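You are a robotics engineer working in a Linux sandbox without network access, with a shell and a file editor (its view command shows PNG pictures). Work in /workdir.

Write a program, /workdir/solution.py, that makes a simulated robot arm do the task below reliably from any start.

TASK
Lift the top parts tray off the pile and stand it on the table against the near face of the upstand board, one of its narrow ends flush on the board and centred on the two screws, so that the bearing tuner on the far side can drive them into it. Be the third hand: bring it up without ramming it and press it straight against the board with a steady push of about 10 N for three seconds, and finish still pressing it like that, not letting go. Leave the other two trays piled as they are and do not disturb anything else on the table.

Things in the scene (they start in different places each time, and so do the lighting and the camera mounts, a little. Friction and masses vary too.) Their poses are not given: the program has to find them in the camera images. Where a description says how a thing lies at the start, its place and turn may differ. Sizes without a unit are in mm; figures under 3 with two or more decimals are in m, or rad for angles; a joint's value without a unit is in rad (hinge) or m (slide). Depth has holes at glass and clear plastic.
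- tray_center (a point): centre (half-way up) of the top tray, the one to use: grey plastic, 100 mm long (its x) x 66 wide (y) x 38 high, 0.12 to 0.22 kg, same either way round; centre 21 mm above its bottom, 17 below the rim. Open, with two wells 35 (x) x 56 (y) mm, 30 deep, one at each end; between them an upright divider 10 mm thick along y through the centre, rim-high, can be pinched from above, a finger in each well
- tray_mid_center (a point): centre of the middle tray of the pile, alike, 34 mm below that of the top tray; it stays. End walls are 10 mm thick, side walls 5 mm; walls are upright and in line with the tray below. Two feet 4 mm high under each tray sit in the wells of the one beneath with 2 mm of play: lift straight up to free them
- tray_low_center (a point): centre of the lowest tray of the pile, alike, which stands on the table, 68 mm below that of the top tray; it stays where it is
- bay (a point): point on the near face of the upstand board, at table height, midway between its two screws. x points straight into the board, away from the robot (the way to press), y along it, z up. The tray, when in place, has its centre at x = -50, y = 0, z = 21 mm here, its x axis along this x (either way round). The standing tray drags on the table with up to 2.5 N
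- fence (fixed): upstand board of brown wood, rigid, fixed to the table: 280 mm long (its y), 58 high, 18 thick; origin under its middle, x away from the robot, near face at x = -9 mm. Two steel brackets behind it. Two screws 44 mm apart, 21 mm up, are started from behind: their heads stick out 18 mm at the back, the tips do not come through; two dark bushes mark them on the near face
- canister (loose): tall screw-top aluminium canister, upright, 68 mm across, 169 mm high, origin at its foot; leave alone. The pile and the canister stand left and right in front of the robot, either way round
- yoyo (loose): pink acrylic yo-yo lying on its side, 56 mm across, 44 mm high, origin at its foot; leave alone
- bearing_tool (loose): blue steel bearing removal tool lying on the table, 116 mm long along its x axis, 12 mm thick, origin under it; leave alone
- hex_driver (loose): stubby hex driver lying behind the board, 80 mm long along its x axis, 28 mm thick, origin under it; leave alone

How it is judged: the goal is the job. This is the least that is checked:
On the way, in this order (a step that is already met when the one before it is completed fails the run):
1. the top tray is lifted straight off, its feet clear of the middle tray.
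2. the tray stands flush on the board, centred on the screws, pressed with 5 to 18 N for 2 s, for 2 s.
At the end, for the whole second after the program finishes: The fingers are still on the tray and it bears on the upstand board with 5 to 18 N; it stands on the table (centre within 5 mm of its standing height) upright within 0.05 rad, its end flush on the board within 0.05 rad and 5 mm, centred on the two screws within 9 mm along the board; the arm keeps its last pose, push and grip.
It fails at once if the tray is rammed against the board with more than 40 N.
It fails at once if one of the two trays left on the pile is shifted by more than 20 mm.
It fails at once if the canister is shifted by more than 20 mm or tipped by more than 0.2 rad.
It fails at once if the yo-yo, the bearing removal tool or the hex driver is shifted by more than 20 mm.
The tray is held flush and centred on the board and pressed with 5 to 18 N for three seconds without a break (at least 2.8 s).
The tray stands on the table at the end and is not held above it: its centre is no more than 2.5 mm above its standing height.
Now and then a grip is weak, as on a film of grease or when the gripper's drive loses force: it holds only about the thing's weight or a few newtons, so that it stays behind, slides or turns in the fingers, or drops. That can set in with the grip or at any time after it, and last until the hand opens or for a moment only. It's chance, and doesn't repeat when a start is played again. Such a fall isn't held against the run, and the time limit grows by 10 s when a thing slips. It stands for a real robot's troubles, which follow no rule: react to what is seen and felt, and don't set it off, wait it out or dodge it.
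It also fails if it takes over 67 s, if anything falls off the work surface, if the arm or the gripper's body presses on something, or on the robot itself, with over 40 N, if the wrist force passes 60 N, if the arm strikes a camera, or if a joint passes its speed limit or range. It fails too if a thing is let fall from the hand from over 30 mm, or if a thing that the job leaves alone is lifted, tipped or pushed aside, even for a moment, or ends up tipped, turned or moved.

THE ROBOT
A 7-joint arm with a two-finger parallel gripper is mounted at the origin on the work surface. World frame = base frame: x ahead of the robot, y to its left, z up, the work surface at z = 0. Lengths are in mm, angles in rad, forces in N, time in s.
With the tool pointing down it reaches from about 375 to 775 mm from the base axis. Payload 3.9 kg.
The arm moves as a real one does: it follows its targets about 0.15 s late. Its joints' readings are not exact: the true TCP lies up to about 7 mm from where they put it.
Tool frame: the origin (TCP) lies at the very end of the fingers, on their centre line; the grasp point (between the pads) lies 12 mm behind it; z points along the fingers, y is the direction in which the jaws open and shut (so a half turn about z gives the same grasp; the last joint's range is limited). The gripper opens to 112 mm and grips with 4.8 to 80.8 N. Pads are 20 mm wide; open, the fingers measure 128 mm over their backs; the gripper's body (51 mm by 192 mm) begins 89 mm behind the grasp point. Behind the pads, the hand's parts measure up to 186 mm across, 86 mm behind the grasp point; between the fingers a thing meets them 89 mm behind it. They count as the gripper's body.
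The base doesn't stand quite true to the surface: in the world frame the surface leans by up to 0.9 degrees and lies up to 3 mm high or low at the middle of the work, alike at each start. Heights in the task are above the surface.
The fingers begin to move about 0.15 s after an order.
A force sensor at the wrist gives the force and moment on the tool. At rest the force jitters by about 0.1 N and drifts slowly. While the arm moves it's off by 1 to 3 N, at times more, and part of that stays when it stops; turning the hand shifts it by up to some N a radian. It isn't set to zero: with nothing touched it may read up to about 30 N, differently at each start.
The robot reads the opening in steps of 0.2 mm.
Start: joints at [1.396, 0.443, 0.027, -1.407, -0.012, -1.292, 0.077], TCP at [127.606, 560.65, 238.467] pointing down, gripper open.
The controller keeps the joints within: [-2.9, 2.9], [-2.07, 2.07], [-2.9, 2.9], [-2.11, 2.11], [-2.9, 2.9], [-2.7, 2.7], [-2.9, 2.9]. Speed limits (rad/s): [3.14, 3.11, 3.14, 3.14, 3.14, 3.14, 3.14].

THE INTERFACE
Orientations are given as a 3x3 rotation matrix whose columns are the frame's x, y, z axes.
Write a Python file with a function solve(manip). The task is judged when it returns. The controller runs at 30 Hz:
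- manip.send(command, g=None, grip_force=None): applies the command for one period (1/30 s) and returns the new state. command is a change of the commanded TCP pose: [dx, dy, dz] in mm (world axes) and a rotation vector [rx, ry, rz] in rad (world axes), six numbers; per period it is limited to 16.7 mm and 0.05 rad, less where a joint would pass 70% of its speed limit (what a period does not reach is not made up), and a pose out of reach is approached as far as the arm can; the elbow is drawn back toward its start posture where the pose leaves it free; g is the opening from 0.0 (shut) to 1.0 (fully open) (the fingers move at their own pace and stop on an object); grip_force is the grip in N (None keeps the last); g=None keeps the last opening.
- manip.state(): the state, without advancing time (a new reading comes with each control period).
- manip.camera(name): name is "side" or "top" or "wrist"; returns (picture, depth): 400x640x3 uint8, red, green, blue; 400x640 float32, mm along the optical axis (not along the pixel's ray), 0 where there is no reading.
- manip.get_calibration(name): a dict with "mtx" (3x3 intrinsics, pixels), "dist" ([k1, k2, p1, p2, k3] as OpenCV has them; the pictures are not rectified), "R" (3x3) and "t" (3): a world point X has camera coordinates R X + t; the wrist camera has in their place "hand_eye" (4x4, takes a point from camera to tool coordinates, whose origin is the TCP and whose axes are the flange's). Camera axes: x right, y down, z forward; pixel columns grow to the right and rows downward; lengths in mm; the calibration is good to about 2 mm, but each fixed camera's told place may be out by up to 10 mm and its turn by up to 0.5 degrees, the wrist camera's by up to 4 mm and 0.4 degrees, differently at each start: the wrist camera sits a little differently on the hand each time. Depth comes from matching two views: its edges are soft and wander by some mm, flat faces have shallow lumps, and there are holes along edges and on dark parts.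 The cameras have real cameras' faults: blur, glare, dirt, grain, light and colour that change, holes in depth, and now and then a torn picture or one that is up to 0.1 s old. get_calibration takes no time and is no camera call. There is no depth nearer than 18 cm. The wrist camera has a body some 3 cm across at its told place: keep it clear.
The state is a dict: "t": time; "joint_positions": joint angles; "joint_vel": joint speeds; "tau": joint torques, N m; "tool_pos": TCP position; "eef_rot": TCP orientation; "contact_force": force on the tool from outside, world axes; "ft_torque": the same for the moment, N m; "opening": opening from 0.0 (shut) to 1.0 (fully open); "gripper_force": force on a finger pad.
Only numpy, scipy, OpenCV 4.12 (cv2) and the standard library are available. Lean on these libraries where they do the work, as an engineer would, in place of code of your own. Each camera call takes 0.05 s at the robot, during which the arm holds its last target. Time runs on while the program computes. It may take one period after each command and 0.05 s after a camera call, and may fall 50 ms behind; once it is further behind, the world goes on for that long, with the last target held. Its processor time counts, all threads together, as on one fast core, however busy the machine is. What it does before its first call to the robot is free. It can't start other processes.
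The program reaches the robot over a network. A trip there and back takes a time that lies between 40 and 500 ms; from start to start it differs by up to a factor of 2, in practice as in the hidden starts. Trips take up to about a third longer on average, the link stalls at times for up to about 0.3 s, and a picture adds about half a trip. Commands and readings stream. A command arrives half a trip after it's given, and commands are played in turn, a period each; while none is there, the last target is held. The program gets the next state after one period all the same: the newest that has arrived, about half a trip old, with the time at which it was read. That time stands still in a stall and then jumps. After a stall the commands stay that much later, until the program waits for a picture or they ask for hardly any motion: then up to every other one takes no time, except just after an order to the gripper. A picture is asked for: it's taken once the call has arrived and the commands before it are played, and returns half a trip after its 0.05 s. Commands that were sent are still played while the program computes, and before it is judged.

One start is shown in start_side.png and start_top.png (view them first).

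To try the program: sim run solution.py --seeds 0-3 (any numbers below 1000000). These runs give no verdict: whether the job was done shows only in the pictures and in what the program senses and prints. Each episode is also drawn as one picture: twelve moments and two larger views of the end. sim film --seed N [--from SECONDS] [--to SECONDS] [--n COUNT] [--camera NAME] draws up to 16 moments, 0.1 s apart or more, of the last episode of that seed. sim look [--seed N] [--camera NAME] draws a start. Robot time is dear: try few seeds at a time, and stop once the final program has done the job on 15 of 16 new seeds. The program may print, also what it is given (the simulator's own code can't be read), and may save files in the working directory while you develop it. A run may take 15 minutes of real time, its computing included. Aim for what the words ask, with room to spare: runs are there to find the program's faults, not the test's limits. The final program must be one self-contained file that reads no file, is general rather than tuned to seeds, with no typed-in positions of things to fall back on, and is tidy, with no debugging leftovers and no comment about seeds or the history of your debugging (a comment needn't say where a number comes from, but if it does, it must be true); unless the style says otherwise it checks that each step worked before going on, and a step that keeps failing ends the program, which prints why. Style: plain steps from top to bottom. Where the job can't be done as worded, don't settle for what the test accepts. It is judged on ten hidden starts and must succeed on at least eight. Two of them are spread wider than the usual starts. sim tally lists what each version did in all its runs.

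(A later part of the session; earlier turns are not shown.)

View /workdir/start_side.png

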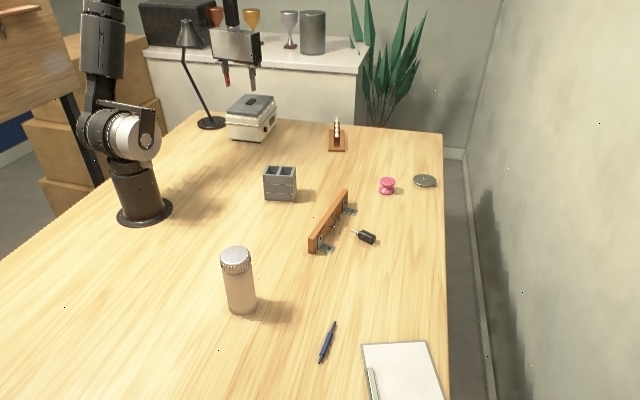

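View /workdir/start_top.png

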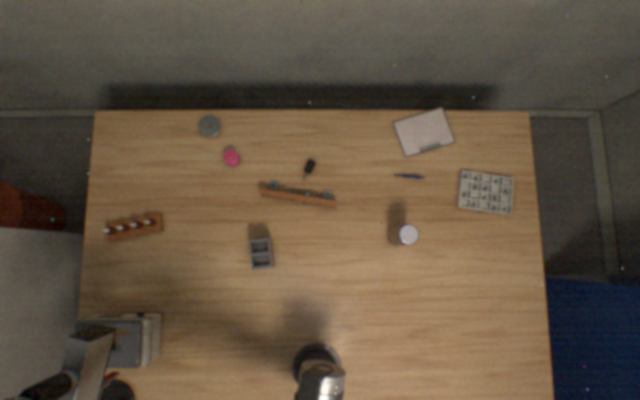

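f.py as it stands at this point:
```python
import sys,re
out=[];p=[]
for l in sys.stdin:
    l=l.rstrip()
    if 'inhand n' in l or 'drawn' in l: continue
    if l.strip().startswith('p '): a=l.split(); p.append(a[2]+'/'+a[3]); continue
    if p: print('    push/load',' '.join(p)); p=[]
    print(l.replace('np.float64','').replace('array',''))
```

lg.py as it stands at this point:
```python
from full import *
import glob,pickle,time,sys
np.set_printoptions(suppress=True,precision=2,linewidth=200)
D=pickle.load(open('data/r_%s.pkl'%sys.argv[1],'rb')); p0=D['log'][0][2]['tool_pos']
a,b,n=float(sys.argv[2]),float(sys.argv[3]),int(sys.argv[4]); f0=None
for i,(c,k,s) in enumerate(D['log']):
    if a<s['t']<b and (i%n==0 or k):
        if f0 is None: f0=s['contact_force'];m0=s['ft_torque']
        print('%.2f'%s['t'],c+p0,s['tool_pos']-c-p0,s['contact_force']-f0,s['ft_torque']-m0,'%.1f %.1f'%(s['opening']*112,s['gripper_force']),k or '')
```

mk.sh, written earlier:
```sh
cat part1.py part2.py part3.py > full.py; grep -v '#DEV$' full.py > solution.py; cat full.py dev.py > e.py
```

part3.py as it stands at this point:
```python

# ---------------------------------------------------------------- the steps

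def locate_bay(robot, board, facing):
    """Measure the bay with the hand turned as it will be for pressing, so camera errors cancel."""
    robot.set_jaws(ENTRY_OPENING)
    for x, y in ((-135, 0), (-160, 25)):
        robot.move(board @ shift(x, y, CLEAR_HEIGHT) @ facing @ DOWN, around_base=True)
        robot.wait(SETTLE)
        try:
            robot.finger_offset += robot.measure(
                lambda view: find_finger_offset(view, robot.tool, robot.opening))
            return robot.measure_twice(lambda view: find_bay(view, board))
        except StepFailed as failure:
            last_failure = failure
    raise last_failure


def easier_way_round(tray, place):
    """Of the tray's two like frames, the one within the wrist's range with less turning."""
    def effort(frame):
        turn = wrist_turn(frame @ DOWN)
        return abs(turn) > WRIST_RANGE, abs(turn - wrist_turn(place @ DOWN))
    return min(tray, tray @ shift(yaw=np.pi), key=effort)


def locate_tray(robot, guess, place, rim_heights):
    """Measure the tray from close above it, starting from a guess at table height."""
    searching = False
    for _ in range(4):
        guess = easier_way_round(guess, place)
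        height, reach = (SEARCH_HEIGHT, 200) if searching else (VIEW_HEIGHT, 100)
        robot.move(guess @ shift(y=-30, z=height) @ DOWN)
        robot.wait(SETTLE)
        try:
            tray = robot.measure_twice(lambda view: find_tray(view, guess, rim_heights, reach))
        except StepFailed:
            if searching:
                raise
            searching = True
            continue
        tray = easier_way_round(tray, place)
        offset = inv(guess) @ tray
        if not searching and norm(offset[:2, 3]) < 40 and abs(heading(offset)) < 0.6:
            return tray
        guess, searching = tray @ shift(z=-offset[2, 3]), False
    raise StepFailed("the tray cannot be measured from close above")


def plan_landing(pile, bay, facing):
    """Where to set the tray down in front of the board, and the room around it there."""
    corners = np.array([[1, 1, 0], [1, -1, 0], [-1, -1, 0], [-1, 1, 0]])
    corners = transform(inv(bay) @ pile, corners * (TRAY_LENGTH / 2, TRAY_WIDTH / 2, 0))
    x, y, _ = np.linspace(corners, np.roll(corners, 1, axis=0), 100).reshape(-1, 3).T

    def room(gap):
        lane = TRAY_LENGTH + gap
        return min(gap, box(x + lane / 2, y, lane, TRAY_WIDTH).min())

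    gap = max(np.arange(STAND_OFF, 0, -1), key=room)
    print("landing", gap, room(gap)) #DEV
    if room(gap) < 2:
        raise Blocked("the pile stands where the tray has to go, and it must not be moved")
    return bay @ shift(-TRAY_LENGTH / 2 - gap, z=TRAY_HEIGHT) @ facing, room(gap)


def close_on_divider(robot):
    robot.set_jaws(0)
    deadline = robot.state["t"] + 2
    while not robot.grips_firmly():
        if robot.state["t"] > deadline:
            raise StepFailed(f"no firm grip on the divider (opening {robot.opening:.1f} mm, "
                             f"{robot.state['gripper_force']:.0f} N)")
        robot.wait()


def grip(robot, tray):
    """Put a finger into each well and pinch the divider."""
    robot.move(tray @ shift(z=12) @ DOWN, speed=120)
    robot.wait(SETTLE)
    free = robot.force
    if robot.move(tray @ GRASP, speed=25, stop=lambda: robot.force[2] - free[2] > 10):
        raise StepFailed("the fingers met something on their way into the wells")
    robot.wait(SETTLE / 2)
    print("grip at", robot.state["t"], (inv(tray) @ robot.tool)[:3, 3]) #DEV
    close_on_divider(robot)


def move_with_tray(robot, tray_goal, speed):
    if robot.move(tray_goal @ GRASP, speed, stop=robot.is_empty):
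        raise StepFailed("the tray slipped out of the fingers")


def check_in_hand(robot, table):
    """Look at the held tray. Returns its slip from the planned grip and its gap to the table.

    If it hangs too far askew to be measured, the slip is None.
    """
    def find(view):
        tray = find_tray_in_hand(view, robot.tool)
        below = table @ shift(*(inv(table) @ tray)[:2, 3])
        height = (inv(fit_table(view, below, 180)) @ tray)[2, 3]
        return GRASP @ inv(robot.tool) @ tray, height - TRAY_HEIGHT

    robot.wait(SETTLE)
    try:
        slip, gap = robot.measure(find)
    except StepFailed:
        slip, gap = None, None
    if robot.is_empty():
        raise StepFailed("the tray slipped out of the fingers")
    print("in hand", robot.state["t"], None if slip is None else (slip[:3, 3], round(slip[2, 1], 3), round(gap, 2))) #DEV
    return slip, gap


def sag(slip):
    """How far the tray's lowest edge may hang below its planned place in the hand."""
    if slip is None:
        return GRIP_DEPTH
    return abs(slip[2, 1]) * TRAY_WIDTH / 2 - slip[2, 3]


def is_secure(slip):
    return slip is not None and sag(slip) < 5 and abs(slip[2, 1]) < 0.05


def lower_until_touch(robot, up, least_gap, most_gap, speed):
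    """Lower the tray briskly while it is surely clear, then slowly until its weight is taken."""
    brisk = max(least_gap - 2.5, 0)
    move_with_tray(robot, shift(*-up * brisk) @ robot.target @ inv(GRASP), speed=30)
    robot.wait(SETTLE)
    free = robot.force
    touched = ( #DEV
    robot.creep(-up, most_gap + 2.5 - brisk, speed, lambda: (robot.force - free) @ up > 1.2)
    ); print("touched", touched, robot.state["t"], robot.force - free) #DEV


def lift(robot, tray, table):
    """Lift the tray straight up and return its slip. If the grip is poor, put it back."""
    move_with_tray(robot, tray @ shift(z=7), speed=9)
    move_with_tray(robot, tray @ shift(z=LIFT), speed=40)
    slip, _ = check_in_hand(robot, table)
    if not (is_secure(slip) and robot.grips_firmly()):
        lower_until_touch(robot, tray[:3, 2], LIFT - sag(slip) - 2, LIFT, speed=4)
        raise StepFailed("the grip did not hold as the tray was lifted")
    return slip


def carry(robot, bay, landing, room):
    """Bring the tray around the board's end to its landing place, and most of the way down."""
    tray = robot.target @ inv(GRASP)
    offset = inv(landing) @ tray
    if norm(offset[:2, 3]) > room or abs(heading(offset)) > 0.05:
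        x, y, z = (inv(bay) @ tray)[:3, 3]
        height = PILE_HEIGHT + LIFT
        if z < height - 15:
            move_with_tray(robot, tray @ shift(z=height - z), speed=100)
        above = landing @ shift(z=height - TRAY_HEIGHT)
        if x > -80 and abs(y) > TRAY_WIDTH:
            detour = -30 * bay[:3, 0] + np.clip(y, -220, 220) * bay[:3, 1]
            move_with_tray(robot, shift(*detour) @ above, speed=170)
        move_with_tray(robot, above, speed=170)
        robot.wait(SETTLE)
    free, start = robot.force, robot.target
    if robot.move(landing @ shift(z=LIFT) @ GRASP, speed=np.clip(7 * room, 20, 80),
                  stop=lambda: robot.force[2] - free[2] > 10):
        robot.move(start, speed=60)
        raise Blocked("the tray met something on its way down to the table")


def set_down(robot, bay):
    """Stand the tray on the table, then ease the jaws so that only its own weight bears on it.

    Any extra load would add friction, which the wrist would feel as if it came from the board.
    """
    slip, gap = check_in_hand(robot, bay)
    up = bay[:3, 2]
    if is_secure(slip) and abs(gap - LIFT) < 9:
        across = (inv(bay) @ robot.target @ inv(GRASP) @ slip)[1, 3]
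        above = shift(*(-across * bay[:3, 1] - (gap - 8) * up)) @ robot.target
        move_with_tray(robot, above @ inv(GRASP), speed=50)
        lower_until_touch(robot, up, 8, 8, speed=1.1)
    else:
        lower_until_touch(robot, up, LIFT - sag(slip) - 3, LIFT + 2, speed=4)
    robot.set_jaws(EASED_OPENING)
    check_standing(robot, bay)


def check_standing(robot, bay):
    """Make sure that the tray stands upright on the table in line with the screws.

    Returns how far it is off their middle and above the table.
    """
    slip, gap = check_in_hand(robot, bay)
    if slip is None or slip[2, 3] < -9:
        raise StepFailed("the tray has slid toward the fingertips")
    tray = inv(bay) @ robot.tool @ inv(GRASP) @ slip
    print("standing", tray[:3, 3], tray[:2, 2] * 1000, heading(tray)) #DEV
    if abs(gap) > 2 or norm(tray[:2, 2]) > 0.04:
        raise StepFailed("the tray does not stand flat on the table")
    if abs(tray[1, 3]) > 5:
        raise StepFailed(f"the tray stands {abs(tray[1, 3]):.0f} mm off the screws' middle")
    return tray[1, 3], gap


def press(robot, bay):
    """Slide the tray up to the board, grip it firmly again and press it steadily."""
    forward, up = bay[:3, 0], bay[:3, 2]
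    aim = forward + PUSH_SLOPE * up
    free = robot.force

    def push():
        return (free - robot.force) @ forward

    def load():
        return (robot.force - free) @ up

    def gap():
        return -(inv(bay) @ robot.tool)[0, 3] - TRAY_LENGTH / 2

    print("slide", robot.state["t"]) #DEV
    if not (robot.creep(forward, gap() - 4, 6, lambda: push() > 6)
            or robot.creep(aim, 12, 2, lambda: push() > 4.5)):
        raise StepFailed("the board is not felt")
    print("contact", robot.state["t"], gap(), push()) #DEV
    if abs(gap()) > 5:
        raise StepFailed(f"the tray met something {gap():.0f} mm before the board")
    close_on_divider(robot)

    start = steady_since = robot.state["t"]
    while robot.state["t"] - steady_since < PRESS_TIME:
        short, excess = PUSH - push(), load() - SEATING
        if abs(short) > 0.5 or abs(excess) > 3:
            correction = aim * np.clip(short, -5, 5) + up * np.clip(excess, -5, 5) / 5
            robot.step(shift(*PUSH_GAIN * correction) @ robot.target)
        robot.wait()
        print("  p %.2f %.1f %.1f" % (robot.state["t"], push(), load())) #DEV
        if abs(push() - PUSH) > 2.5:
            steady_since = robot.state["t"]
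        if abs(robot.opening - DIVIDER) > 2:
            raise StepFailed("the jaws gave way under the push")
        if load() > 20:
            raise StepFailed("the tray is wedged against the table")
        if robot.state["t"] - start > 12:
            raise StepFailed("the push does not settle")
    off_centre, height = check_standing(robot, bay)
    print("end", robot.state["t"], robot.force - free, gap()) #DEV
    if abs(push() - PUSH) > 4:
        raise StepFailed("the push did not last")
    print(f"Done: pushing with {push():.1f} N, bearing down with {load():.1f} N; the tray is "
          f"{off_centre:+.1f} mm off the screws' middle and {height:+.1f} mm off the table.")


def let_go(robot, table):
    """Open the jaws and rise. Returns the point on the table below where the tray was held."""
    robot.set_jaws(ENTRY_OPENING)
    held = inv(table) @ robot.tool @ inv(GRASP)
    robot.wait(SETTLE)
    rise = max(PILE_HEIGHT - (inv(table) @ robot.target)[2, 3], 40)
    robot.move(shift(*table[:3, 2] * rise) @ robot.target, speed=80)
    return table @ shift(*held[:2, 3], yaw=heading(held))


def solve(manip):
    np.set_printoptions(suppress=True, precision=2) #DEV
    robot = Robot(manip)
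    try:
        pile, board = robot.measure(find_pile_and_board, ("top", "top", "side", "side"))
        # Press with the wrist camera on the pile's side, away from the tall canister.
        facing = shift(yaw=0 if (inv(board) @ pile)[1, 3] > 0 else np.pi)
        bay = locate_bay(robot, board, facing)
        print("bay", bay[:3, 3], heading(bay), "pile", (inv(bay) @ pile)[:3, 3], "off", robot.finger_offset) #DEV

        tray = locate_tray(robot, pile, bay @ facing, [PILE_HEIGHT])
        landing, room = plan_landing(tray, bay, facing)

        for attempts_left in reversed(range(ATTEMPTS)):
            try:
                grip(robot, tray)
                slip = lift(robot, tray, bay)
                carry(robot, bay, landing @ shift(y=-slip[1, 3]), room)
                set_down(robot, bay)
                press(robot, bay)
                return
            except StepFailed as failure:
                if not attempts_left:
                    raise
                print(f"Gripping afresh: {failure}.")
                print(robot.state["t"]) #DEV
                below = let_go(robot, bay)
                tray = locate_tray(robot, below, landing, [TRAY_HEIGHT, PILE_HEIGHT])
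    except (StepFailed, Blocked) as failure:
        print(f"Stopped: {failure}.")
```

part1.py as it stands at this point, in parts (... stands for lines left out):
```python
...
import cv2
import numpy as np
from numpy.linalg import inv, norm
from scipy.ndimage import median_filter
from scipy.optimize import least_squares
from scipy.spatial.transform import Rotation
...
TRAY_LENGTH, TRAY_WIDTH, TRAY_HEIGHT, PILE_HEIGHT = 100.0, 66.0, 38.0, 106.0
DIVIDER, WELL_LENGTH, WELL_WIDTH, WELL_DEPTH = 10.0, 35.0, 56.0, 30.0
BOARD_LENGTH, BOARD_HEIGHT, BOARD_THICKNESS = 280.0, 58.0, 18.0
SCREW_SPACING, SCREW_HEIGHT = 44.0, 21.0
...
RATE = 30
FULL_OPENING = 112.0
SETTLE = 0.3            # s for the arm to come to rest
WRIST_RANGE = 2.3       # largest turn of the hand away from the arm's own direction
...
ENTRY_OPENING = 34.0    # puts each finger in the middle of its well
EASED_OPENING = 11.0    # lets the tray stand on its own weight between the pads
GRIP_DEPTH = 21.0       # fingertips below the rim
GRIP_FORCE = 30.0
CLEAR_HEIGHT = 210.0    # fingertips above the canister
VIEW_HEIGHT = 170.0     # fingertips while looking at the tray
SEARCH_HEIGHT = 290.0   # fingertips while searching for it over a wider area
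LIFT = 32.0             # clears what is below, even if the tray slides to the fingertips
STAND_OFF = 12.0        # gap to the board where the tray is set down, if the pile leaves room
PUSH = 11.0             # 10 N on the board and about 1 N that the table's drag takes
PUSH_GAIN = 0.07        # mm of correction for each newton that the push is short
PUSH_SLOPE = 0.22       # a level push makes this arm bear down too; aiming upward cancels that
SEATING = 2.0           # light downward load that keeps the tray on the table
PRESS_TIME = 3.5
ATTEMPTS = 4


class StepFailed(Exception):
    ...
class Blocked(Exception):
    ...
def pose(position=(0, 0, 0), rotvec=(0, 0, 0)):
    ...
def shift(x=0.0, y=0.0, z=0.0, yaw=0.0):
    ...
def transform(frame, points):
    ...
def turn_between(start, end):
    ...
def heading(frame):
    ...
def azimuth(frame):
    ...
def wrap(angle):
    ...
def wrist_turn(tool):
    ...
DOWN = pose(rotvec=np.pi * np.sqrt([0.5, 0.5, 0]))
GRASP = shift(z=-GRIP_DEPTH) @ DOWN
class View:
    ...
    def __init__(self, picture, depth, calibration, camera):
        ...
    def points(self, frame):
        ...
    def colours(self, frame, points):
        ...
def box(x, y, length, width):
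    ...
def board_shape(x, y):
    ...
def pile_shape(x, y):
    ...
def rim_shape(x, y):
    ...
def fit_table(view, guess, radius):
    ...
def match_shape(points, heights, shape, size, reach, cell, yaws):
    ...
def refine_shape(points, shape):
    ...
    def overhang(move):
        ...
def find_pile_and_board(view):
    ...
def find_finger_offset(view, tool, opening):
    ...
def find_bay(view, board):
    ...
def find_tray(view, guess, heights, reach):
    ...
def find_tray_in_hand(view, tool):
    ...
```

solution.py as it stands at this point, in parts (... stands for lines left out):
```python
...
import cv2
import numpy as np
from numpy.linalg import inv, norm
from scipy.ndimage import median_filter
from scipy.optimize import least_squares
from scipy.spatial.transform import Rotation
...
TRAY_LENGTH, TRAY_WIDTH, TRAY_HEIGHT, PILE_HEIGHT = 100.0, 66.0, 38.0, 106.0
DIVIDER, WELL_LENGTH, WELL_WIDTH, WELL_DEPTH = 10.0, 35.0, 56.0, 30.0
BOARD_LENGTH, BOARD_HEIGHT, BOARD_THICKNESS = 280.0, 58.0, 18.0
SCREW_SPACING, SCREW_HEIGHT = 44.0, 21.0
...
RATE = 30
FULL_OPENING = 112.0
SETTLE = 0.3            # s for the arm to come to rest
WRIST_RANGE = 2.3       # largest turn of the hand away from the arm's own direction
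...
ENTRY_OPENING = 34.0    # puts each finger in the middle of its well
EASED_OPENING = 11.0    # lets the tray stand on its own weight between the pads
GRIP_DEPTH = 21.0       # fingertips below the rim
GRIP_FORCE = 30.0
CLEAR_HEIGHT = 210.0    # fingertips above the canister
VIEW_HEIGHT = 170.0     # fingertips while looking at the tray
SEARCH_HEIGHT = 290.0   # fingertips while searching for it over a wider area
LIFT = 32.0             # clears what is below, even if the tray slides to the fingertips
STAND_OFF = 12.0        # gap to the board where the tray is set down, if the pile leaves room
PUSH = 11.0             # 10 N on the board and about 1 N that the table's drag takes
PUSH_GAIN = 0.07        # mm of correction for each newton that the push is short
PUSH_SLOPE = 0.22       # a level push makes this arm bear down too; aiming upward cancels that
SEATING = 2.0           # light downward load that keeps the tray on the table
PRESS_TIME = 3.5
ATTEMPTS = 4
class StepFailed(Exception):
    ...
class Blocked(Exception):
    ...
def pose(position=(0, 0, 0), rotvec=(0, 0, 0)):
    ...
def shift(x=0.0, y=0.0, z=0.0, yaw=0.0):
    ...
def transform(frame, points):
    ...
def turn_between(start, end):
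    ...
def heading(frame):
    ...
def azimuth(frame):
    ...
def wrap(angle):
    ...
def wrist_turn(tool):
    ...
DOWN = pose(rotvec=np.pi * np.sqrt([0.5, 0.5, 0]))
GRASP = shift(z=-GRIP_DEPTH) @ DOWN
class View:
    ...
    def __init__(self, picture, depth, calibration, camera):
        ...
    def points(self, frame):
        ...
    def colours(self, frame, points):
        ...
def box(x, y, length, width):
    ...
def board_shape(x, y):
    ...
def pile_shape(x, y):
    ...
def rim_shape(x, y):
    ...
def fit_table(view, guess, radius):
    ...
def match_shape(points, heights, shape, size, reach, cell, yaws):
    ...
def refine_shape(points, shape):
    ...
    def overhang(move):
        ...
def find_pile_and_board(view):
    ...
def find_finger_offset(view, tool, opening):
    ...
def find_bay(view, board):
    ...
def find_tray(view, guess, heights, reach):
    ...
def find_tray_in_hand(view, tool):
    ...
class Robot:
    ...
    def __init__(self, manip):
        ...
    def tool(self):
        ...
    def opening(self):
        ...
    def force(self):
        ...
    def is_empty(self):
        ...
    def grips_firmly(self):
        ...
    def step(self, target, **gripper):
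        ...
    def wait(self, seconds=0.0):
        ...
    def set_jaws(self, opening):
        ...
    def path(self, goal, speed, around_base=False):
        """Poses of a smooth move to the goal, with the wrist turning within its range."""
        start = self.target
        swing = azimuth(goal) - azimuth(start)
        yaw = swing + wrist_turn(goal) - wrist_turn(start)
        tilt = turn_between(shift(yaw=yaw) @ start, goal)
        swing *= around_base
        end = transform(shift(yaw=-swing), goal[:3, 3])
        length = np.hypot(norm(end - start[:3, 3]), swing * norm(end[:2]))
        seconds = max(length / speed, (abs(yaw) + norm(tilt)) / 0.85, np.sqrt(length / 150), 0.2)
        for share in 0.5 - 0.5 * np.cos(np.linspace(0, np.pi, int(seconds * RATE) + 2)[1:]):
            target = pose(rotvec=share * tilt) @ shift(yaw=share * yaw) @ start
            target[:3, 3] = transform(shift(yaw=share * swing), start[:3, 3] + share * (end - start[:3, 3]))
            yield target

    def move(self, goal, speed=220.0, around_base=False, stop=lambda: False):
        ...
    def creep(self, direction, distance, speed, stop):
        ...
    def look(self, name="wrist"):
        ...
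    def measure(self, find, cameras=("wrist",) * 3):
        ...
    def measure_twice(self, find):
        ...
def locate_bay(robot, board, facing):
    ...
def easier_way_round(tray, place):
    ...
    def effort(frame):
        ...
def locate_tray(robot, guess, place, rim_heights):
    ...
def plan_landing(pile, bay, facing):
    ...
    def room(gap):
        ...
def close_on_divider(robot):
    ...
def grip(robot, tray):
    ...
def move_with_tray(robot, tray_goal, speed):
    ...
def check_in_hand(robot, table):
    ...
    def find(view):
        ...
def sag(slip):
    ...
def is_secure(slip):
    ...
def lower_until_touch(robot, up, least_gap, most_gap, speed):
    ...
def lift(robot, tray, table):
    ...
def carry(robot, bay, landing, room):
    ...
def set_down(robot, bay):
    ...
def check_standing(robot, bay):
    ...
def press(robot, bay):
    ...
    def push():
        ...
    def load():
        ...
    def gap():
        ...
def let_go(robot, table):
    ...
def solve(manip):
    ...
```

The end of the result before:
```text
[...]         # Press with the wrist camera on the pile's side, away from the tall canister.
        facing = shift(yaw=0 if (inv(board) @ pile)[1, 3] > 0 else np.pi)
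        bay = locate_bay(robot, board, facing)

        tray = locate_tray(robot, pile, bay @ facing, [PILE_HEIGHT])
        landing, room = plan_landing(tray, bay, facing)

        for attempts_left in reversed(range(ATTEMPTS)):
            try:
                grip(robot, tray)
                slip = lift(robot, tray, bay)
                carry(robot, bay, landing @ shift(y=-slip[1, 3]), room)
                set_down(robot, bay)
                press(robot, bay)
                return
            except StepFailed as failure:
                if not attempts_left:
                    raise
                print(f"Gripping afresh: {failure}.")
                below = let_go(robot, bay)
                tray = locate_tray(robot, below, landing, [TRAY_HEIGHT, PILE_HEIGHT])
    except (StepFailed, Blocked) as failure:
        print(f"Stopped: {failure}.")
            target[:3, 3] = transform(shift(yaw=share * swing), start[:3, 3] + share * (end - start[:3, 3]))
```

```bash
cd /workdir; python3 - <<'E'
s=open('part2.py').read()
a='''            target[:3, 3] = transform(shift(yaw=share * swing), start[:3, 3] + share * (end - start[:3, 3]))
'''
assert a in s
s=s.replace(a,'''            position = (1 - share) * start[:3, 3] + share * end
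            target[:3, 3] = transform(shift(yaw=share * swing), position)
''')
open('part2.py','w').write(s)
E
sh mk.sh; sim run solution.py --seeds 200-207 | grep -v "printed:"
```

```text
seed 200: ran (35.42 s, 0.19 s of it while the program computed)
  peaks (forces smoothed over 0.04 s; joint_speed as a share of its limit): {'wrist_N': 12.5, 'joint_speed': 0.21}
    Done: pushing with 11.1 N, bearing down with 2.3 N; the tray is +0.5 mm off the screws' middle and +0.2 mm off the table.
seed 201: ran (30.76 s, 0.17 s of it while the program computed)
  peaks (forces smoothed over 0.04 s; joint_speed as a share of its limit): {'wrist_N': 17.68, 'joint_speed': 0.25}
    Done: pushing with 11.1 N, bearing down with 0.7 N; the tray is +0.3 mm off the screws' middle and +0.3 mm off the table.
seed 202: ran (31.79 s, 0.2 s of it while the program computed)
  peaks (forces smoothed over 0.04 s; joint_speed as a share of its limit): {'wrist_N': 11.68, 'joint_speed': 0.33}
    Done: pushing with 11.4 N, bearing down with 0.8 N; the tray is -0.0 mm off the screws' middle and -0.0 mm off the table.
seed 203: ran (30.53 s, 0.2 s of it while the program computed)
  peaks (forces smoothed over 0.04 s; joint_speed as a share of its limit): {'wrist_N': 10.97, 'joint_speed': 0.26}
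    Done: pushing with 10.6 N, bearing down with 2.8 N; the tray is +0.2 mm off the screws' middle and +0.2 mm off the table.
seed 204: ran (34.55 s, 0.23 s of it while the program computed)
  peaks (forces smoothed over 0.04 s; joint_speed as a share of its limit): {'wrist_N': 11.1, 'joint_speed': 0.25}
    Done: pushing with 10.6 N, bearing down with 2.4 N; the tray is +0.4 mm off the screws' middle and +0.2 mm off the table.
seed 205: ran (32.3 s, 0.18 s of it while the program computed)
  peaks (forces smoothed over 0.04 s; joint_speed as a share of its limit): {'wrist_N': 18.97, 'joint_speed': 0.45}
    Done: pushing with 10.6 N, bearing down with 1.0 N; the tray is +0.1 mm off the screws' middle and +0.2 mm off the table.
seed 206: ran (34.04 s, 0.21 s of it while the program computed)
  peaks (forces smoothed over 0.04 s; joint_speed as a share of its limit): {'wrist_N': 16.19, 'joint_speed': 0.56}
    Done: pushing with 12.2 N, bearing down with -2.4 N; the tray is +0.3 mm off the screws' middle and +0.6 mm off the table.
seed 207: ran (38.61 s, 0.3 s of it while the program computed)
  peaks (forces smoothed over 0.04 s; joint_speed as a share of its limit): {'wrist_N': 10.91, 'joint_speed': 0.46}
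    Gripping afresh: the tray slipped out of the fingers.
    Done: pushing with 10.9 N, bearing down with 0.5 N; the tray is +0.3 mm off the screws' middle and -0.0 mm off the table.
seed 200 drawn, picture: /workdir/pics/film_82_200.png
seed 201 drawn, picture: /workdir/pics/film_82_201.png
seed 202 drawn, picture: /workdir/pics/film_82_202.png
seed 203 drawn, picture: /workdir/pics/film_82_203.png
seed 204 drawn, picture: /workdir/pics/film_82_204.png
seed 205 drawn, picture: /workdir/pics/film_82_205.png
seed 206 drawn, picture: /workdir/pics/film_82_206.png
seed 207 drawn, picture: /workdir/pics/film_82_207.png
8 run
```

```bash
cd /workdir; sed -i 's/^AFTER=True/AFTER=False/' dev.py; sh mk.sh; sim run e.py --seeds 206 | python3 f.py | tail -9; python3 lg.py $(ls -t data | head -1 | sed 's/r_//;s/.pkl//') 22 30 5 | cut -c1-120
```

View /workdir/pics/film_82_207.png

```text
    standing [-61.87   0.04  38.17] [0.1  1.13] 3.1414925863215353
    slide 22.7083
    contact 26.8083 0.4189230048933723 5.2788091044234795
    push/load 7.4/-1.6 8.5/-3.2 8.7/-3.8 9.3/-3.6 9.4/-4.0 9.9/-4.0 10.1/-3.9 10.1/-3.3 10.6/-2.7 10.7/-2.4 10.9/-2.3 11.0/-2.1 11.3/-2.0 11.6/-2.1 11.9/-2.0
    in hand 32.3667 (([ 0.  , -1.24, -2.99]), (0.003), (0.48))
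    standing [-50.87   0.23  38.32] [7.9  5.12] -3.1415342363553678
    end 32.3667 [-12.02  -0.19  -2.19] 1.0153860206954732
    Done: pushing with 12.0 N, bearing down with -2.0 N; the tray is +0.2 mm off the screws' middle and +0.5 mm off the table.
1 run
22.26 [632.04  60.58  15.57] [-0.84  0.09 -1.89] [0. 0. 0.] [0. 0. 0.] 11.0 0.0 
22.81 [632.64  60.53  15.58] [-0.43  0.33  0.58] [-0.17 -0.3  -0.23] [-0.02  0.06 -0.01] 11.0 0.1 
22.98 [633.64  60.44  15.59] [-1.37  0.42  0.54] [-0.54 -0.34  0.52] [ 0.    0.13 -0.01] 11.0 0.3 
23.14 [634.63  60.35  15.61] [-2.01  0.52  0.17] [-0.8   0.02  0.49] [ 0.01  0.12 -0.01] 11.0 0.3 
23.31 [635.63  60.26  15.63] [-2.6   0.34 -0.19] [-0.92  0.01  0.19] [ 0.06  0.13 -0.  ] 11.0 0.3 
23.48 [636.63  60.18  15.65] [-2.06  0.3   0.32] [-0.27 -0.1  -0.27] [-0.02  0.08 -0.01] 11.0 0.2 
23.63 [637.62  60.09  15.66] [-1.48  0.44  1.14] [-0.38 -0.29 -0.55] [ 0.    0.08 -0.01] 11.0 0.2 
23.79 [638.62  60.    15.68] [-1.22  0.53  1.69] [-0.82 -0.05 -0.64] [ 0.    0.1  -0.02] 11.0 0.2 
23.98 [639.61  59.91  15.7 ] [-0.86  0.58  2.24] [-0.46 -0.26 -0.42] [ 0.01  0.07 -0.01] 11.0 0.2 
24.13 [640.08  59.87  15.77] [-0.19  0.57  2.65] [-0.1  -0.04 -0.48] [ 0.    0.08 -0.01] 11.0 0.2 
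24.31 [640.41  59.84  15.85] [0.24 0.5  2.32] [-0.58 -0.11 -0.06] [ 0.03  0.11 -0.01] 11.0 0.2 
24.48 [640.74  59.81  15.92] [-0.1   0.41  1.07] [-0.47 -0.13 -0.02] [-0.01  0.02 -0.01] 11.0 0.0 
24.64 [641.07  59.78  16.  ] [-0.43  0.39  0.64] [-0.83 -0.25  0.65] [-0.01  0.12 -0.  ] 11.0 0.3 
24.81 [641.4   59.76  16.08] [-0.5   0.38  0.49] [-0.71  0.    0.78] [ 0.02  0.14 -0.02] 11.0 0.3 
24.96 [641.73  59.73  16.16] [-0.54  0.37  0.38] [-0.83 -0.34  0.36] [0.01 0.16 0.01] 11.0 0.3 
25.14 [642.06  59.7   16.24] [-0.53  0.36  0.28] [-0.94 -0.26  0.64] [-0.01  0.16  0.01] 11.0 0.3 
25.30 [642.39  59.67  16.32] [-0.64  0.36  0.21] [-0.85  0.    0.49] [0.01 0.14 0.01] 11.0 0.3 
25.48 [642.72  59.64  16.4 ] [-0.65  0.36  0.13] [-0.56  0.11 -0.05] [ 0.    0.1  -0.01] 11.0 0.2 
25.64 [643.05  59.61  16.48] [-0.67  0.38  0.09] [-0.68 -0.08 -0.38] [ 0.    0.07 -0.  ] 11.0 0.2 
25.80 [643.38  59.58  16.56] [-0.7   0.37  0.08] [-0.72  0.1  -0.56] [ 0.01  0.09 -0.01] 11.0 0.2 
25.98 [643.72  59.55  16.64] [-0.69  0.36  0.08] [-0.97 -0.34 -0.41] [ 0.    0.08 -0.01] 11.0 0.2 
26.14 [644.05  59.52  16.72] [-0.69  0.36  0.1 ] [-0.89 -0.15 -0.33] [ 0.01  0.09 -0.02] 11.0 0.2 
26.31 [644.38  59.49  16.8 ] [-0.8   0.37  0.1 ] [-1.15 -0.04 -0.61] [ 0.01  0.14 -0.  ] 11.0 0.3 
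26.48 [644.71  59.46  16.87] [-1.13  0.4   0.03] [-1.82  0.08 -1.29] [ 0.04  0.35 -0.01] 11.0 0.8 
26.63 [645.04  59.43  16.95] [-1.46  0.43  0.  ] [-3.19  0.18 -1.47] [ 0.05  0.64 -0.  ] 11.0 1.5 
26.81 [645.37  59.4   17.03] [-1.78  0.46 -0.02] [-5.3   0.34 -1.55] [ 0.11  1.05 -0.02] 11.0 2.4 
26.84 [645.37  59.4   17.03] [-1.78  0.46 -0.01] [-5.67  0.57 -1.61] [ 0.12  1.14 -0.  ] 11.0 2.6 {'g': 0.0, 'grip_force
27.70 [645.61  59.38  17.04] [-2.62  0.52  0.04] [-7.46  0.19 -1.86] [ 0.01  1.56 -0.02] 9.8 30.0 
28.27 [646.2   59.33  16.99] [-3.22  0.57  0.23] [-8.9   0.29 -3.75] [ 0.15  1.98 -0.  ] 9.8 30.0 
29.06 [646.43  59.31  16.9 ] [-3.46  0.59  0.48] [-9.84  0.51 -4.31] [0.2  2.17 0.01] 9.8 30.0 
29.62 [646.64  59.29  16.74] [-3.67  0.61  0.63] [-9.99  0.28 -3.47] [ 0.13  2.2  -0.02] 9.8 30.0
```

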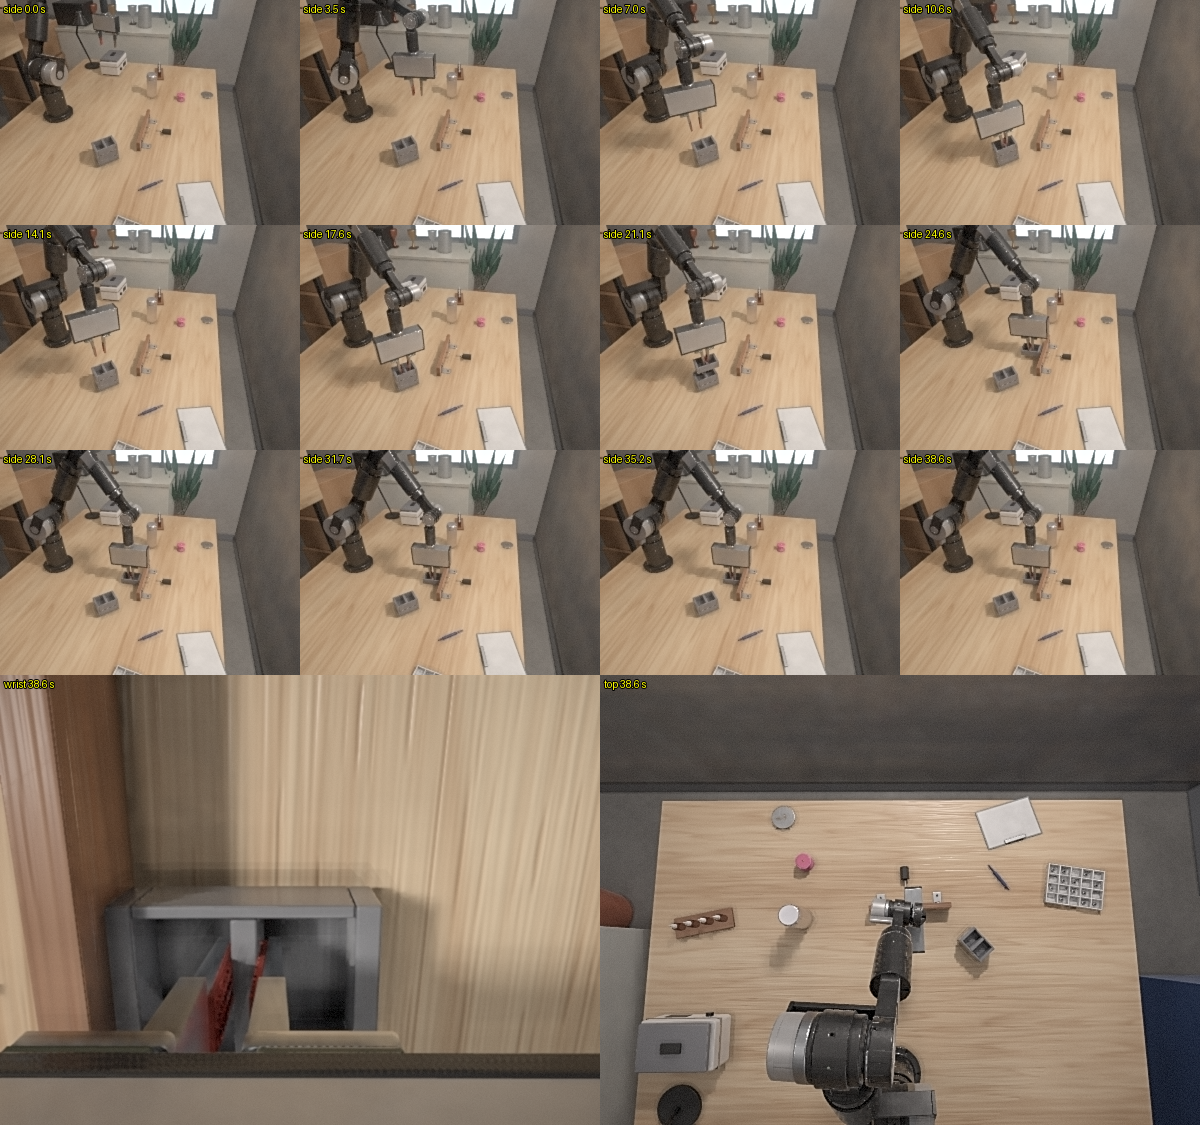

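```bash
cd /workdir; python3 - <<'E'
def sub(s,a,b,n=1):
    assert s.count(a)==n,(a,s.count(a)); return s.replace(a,b)
s=open('part3.py').read()
s=sub(s,'''    while robot.state["t"] - steady_since < PRESS_TIME:
''','''    while (robot.state["t"] - steady_since < PRESS_TIME
           or load() < 0 and robot.state["t"] - start < 9):     # not yet seated on the table
''')
s=sub(s,"abs(excess) > 3:","abs(excess) > 2:")
s=sub(s,"np.clip(excess, -5, 5) / 5","np.clip(excess, -5, 5) / 3")
open('part3.py','w').write(s)
E
sh mk.sh; sim run e.py --seeds 206,11 | python3 f.py | grep -E "seed|peaks|push|afresh"
```

```text
seed 206: ran (39.43 s, 0.27 s of it while the program computed)
  peaks (forces smoothed over 0.04 s; joint_speed as a share of its limit): {'wrist_N': 16.16, 'joint_speed': 0.56}
    push/load 7.2/-1.8 8.6/-3.5 8.6/-3.8 9.2/-3.6 9.6/-3.9 9.7/-3.9 10.3/-4.1 10.4/-3.5 11.3/-2.8 11.5/-2.5 11.7/-2.4 12.0/-2.1 12.1/-1.8 12.9/-1.8 13.1/-1.7 13.1/-1.9 13.2/-1.7 13.1/-1.6 12.9/-1.7 13.0/-1.8 14.4/-1.6 14.3/-1.9 12.4/-1.2 12.1/-1.2 12.0/-1.1 11.3/-0.5 11.5/-0.5 10.5/0.9 10.7/1.1 10.7/1.1 10.8/1.1 10.7/0.9 10.9/0.9 10.6/1.0 10.7/1.0 10.4/1.0 10.6/1.0
    Done: pushing with 12.4 N, bearing down with 2.1 N; the tray is +0.4 mm off the screws' middle and +0.2 mm off the table.
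seed 11: ran (61.02 s, 0.43 s of it while the program computed)
  peaks (forces smoothed over 0.04 s; joint_speed as a share of its limit): {'wrist_N': 17.37, 'joint_speed': 0.27}
    Gripping afresh: no firm grip on the divider (opening 10.0 mm, 7 N).
    push/load 6.6/-2.0 8.3/0.1 9.7/2.1 9.9/1.9 10.0/0.9 10.1/0.2 10.0/-0.1 10.1/-0.3 10.1/-0.6 11.4/5.7 11.6/5.4 11.5/5.4 11.4/5.2 11.3/5.1 11.4/5.2
    Done: pushing with 11.1 N, bearing down with 5.2 N; the tray is +0.5 mm off the screws' middle and +0.2 mm off the table.
```

```bash
cd /workdir; python3 - <<'E'
def sub(s,a,b,n=1):
    assert s.count(a)==n,(a,s.count(a)); return s.replace(a,b)
s=open('part1.py').read()
s=sub(s,"PUSH_SLOPE = 0.22 ","PUSH_SLOPE = 0.14 ").replace("aiming upward cancels that","aiming upward lessens that")
open('part1.py','w').write(s)
s=open('part3.py').read()
s=sub(s,"def let_go",'''def renew_grip(robot, bay, room):
    """Draw the standing tray a little back from the board and open the hand around it once."""
    robot.set_jaws(EASED_OPENING)
    back = (inv(bay) @ robot.target)[0, 3] + TRAY_LENGTH / 2 + min(room, 6)
    robot.move(shift(*-bay[:3, 0] * max(back, 0)) @ robot.target, speed=12)
    robot.set_jaws(ENTRY_OPENING)
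    robot.wait(2 * SETTLE)
    robot.set_jaws(EASED_OPENING)
    robot.wait(SETTLE)
    check_standing(robot, bay)


def let_go''')
s=sub(s,'''                press(robot, bay)
                return''','''                try:
                    press(robot, bay)
                except StepFailed as failure:
                    print(f"Pressing afresh: {failure}.")
                    renew_grip(robot, bay, room)
                    press(robot, bay)
                return''')
open('part3.py','w').write(s)
E
cat > drop.py <<'E'

_cd=close_on_divider
def close_on_divider(robot):
    _cd(robot)
    if 'bay' in _G and 'x' not in _G:
        _G['x']=1; robot.wait(2); raise StepFailed('TEST')
E
sh mk.sh; cat e.py drop.py > e2.py; sim run e.py --seeds 206,201,129 | python3 f.py | grep -E "seed|peaks|push|afresh|Stop";  sim run e2.py --seeds 11,202 | python3 f.py | grep -E "seed|peaks|push|afresh|Stop|contact|standing"
```

```text
seed 206: ran (33.71 s, 0.31 s of it while the program computed)
  peaks (forces smoothed over 0.04 s; joint_speed as a share of its limit): {'wrist_N': 16.35, 'joint_speed': 0.56}
    push/load 7.6/-1.3 8.9/-2.6 9.1/-3.2 10.4/0.8 10.5/1.1 10.6/1.0 10.8/1.0 10.8/1.0 10.7/1.0 10.9/1.3 10.8/1.0 10.7/1.2 10.9/1.1 10.8/1.2 10.8/1.1 10.6/1.1
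    Done: pushing with 10.6 N, bearing down with 1.2 N; the tray is +0.3 mm off the screws' middle and +0.1 mm off the table.
seed 201: ran (31.36 s, 0.28 s of it while the program computed)
  peaks (forces smoothed over 0.04 s; joint_speed as a share of its limit): {'wrist_N': 17.41, 'joint_speed': 0.25}
    push/load 5.0/-0.0 7.2/1.0 7.7/1.1 8.0/1.2 8.7/1.2 9.0/1.0 9.6/1.3 9.6/1.0 9.8/1.2 10.0/1.2 9.9/1.2 10.3/1.2 10.2/1.2 10.5/1.3 10.5/1.3 10.6/1.4 10.6/1.5 10.6/1.3 10.7/1.3 10.8/1.4
    Done: pushing with 10.5 N, bearing down with 1.5 N; the tray is +0.3 mm off the screws' middle and +0.2 mm off the table.
seed 129: ran (31.7 s, 0.24 s of it while the program computed)
  peaks (forces smoothed over 0.04 s; joint_speed as a share of its limit): {'wrist_N': 22.99, 'joint_speed': 0.31}
    push/load 6.8/1.1 8.2/-0.3 9.2/4.1 9.6/3.7 9.4/3.2 9.5/3.1 9.7/2.8 9.8/2.4 10.2/3.0 10.3/2.7 10.2/2.6 10.7/2.9 10.5/2.6 10.4/2.5 10.5/2.2 10.5/1.9 10.6/1.8 10.5/1.8 10.4/1.8
    Done: pushing with 10.5 N, bearing down with 1.7 N; the tray is +0.9 mm off the screws' middle and -0.1 mm off the table.
seed 11: ran (44.88 s, 0.33 s of it while the program computed)
  peaks (forces smoothed over 0.04 s; joint_speed as a share of its limit): {'wrist_N': 9.67, 'joint_speed': 0.27}
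    standing [-61.97   0.36  37.05] [0.12 2.45] -0.0003089460466418471
    contact 28.7083 -0.18871936578318582 4.718711718830938
    Pressing afresh: TEST.
    standing [-55.73   0.2   37.01] [-0.66  3.32] 0.0009112642009285971
    contact 38.1917 -0.18222837530521474 4.5513691882513445
    push/load 7.4/0.9 8.7/4.4 9.8/3.3 9.9/2.3 10.1/2.4 10.2/2.1 9.3/1.2 9.9/1.1 10.0/-0.1 10.2/0.5 10.4/0.9 10.6/1.0 10.7/1.2 10.5/1.2
    standing [-50.22  -0.41  37.01] [6.83 8.71] -0.0006261233776180047
    Done: pushing with 10.6 N, bearing down with 1.3 N; the tray is -0.4 mm off the screws' middle and +0.2 mm off the table.
seed 202: ran (40.56 s, 0.28 s of it while the program computed)
  peaks (forces smoothed over 0.04 s; joint_speed as a share of its limit): {'wrist_N': 26.58, 'joint_speed': 0.33}
    standing [-61.89   0.1   37.93] [-0.31  1.46] 3.1415428402732712
    contact 25.0333 -0.14140868587094246 5.003189485966787
    Pressing afresh: TEST.
    standing [-55.57   0.45  37.97] [-0.2   3.25] -3.1407575848471954
    contact 33.8417 -0.14396556685659334 4.689786786388815
    push/load 6.7/2.8 8.1/0.2 8.4/-0.5 9.4/3.0 9.8/3.2 9.9/2.9 9.9/2.6 10.1/2.6 10.0/2.4 10.8/2.7 10.9/2.6 10.6/2.6 10.9/2.6 10.6/2.5 10.7/2.3 10.8/2.6 10.9/2.4 10.8/2.4 10.8/2.5 10.6/2.5 10.8/2.5
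    standing [-50.28   0.95  37.96] [7.35 5.43] 3.1407824024710123
    Done: pushing with 10.9 N, bearing down with 2.4 N; the tray is +1.0 mm off the screws' middle and +0.0 mm off the table.
```

```bash
cd /workdir; python3 - <<'E'
import pickle,glob,numpy as np
np.set_printoptions(suppress=True,precision=1,linewidth=200)
for f in sorted(glob.glob('data/r_14[35]*')):
    L=pickle.load(open(f,'rb'))['log']; s=f[7:]
    for i,(c,k,st) in enumerate(L):
        if k.get('g',1)<.1:
            F=np.array([x[2]['contact_force'] for x in L[i:i+25]])-L[i-25][2]['contact_force']; j=np.linalg.norm(F,axis=1).argmax()
            s+=' | %.0f g%.2f %s'%(st['t'],k['g'],F[j])
    print(s)
E
cat > drop.py <<'E'

def _w(self,seconds=0.):
    for i in range(int(seconds*30)+6): self.step(self.target)
_ow=Robot.wait; _cd=close_on_divider
def close_on_divider(robot):
    f=robot.force; robot.set_jaws(0); F=[]
    for i in range(25): robot.step(robot.target); F.append(np.r_[robot.force-f,robot.opening])
    print('close',np.array(F)[4:18].round(1).tolist())
E
cat e.py drop.py > e2.py; sim run e2.py --seeds 129 | grep -E "seed|peaks|close|touched"
```

```text
14343129.pkl | 10 g0.00 [-1.6  0.9  3.6] | 18 g0.00 [0.2 0.2 0.8] | 27 g0.10 [-0.1 -0.4  2.1] | 32 g0.00 [-8.5  1.6 10.4]
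14343130.pkl | 10 g0.00 [-1.4  1.4  2.7] | 18 g0.10 [-1.5  0.4  5.1] | 24 g0.00 [-9.1  1.8  9. ]
14343131.pkl | 11 g0.00 [-4.4  5.2 18.6] | 21 g0.10 [-1.1 -0.1  7.9] | 26 g0.00 [-9.6 -0.5  7.8]
14507_125.pkl | 10 g0.00 [-4.  -2.2 12.7] | 19 g0.10 [-2.9  0.6  9.6] | 26 g0.00 [-9.3  1.6 -0.4]
14507_197.pkl | 9 g0.00 [1.1 0.6 3.6] | 18 g0.10 [-5.1  0.3 15.8] | 24 g0.00 [-10.8   2.3   2.3]
14507_725.pkl | 10 g0.00 [-2.1 -0.2  0.8] | 20 g0.10 [-2.5  1.3  8.8] | 25 g0.00 [-7.3 -1.  -1.9]
14507_87.pkl | 11 g0.00 [-1.3  1.9  5.3] | 22 g0.10 [-1.8 -0.6  5.5] | 27 g0.00 [-9.5  2.1  2. ]
14574_515.pkl | 10 g0.00 [ 0.1 -0.3 -2.3] | 16 g0.09 [ 0.8 -0.   3.9] | 16 g0.00 [ 0.  -0.2  3. ] | 23 g0.00 [ 0.8 -0.7  1.9] | 29 g0.10 [-1.1  0.6  9.1] | 34 g0.00 [-8.3  4.7 13.4]
14575_284.pkl | 10 g0.00 [-1.2  1.1  5.5] | 14 g0.09 [ 0.4 -1.3  1.8] | 14 g0.00 [1.  1.4 1.9] | 24 g0.00 [-0.7  0.4  2. ] | 37 g0.10 [-2.4  1.  11.6] | 42 g0.00 [-9.8  3.4  3.4]
14575_626.pkl | 10 g0.00 [0.6 0.8 1.6] | 14 g0.09 [-0.7  1.2  2.4] | 14 g0.00 [ 1.6 -0.1  2.4] | 22 g0.00 [ 0.3 -0.9  2.2] | 31 g0.10 [-1.6  0.5  6.8] | 37 g0.00 [-9.5  0.2  3.9]
14575_864.pkl | 10 g0.00 [ 0.2 -0.  -2. ] | 13 g0.09 [0.9 1.6 2.2] | 14 g0.00 [1.  1.1 1.2] | 20 g0.00 [-2.2 -0.6  1.4] | 26 g0.10 [-2.9  1.5 12.4] | 31 g0.00 [-8.6  2.9  4.6]
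seed 129: ran (33.04 s, 0.33 s of it while the program computed)
  peaks (forces smoothed over 0.04 s; joint_speed as a share of its limit): {'wrist_N': 26.99, 'joint_speed': 0.31}
    close [[-0.0, 0.3, -0.0, 34.0], [-0.0, 0.2, -0.1, 34.0], [0.1, 0.2, 0.2, 32.6], [-0.1, 0.2, 0.2, 29.8], [-0.2, 0.1, 0.3, 26.4], [-0.1, 0.2, 0.3, 22.4], [-0.1, 0.2, 0.0, 18.4], [-0.1, 0.2, -0.1, 14.4], [-0.8, -0.4, 0.3, 10.2], [-1.6, 0.8, 7.2, 9.8], [-3.6, 2.3, 12.0, 9.8], [-4.7, 2.7, 14.2, 9.8], [-5.2, 3.5, 18.5, 9.8], [-6.7, 4.2, 23.2, 9.8]]
    touched True 21.0333 [-0.    0.27  1.25]
    close [[-1.6, -0.2, 0.9, 11.0], [-1.6, -0.2, 0.8, 11.0], [-6.2, -0.7, 4.2, 10.2], [-2.1, -0.4, 0.8, 9.8], [-2.1, 0.1, 0.8, 9.8], [-2.1, 0.2, 1.0, 9.8], [-2.0, 0.2, 0.8, 9.8], [-1.9, 0.3, 0.9, 9.8], [-2.2, 0.3, 1.0, 9.8], [-2.0, 0.4, 0.8, 9.8], [-2.1, 0.4, 0.9, 9.8], [-2.2, 0.4, 0.9, 9.8], [-2.1, 0.4, 0.8, 9.8], [-2.1, 0.6, 0.9, 9.8]]
seed 129 drawn, picture: /workdir/pics/film_91_129.png
```

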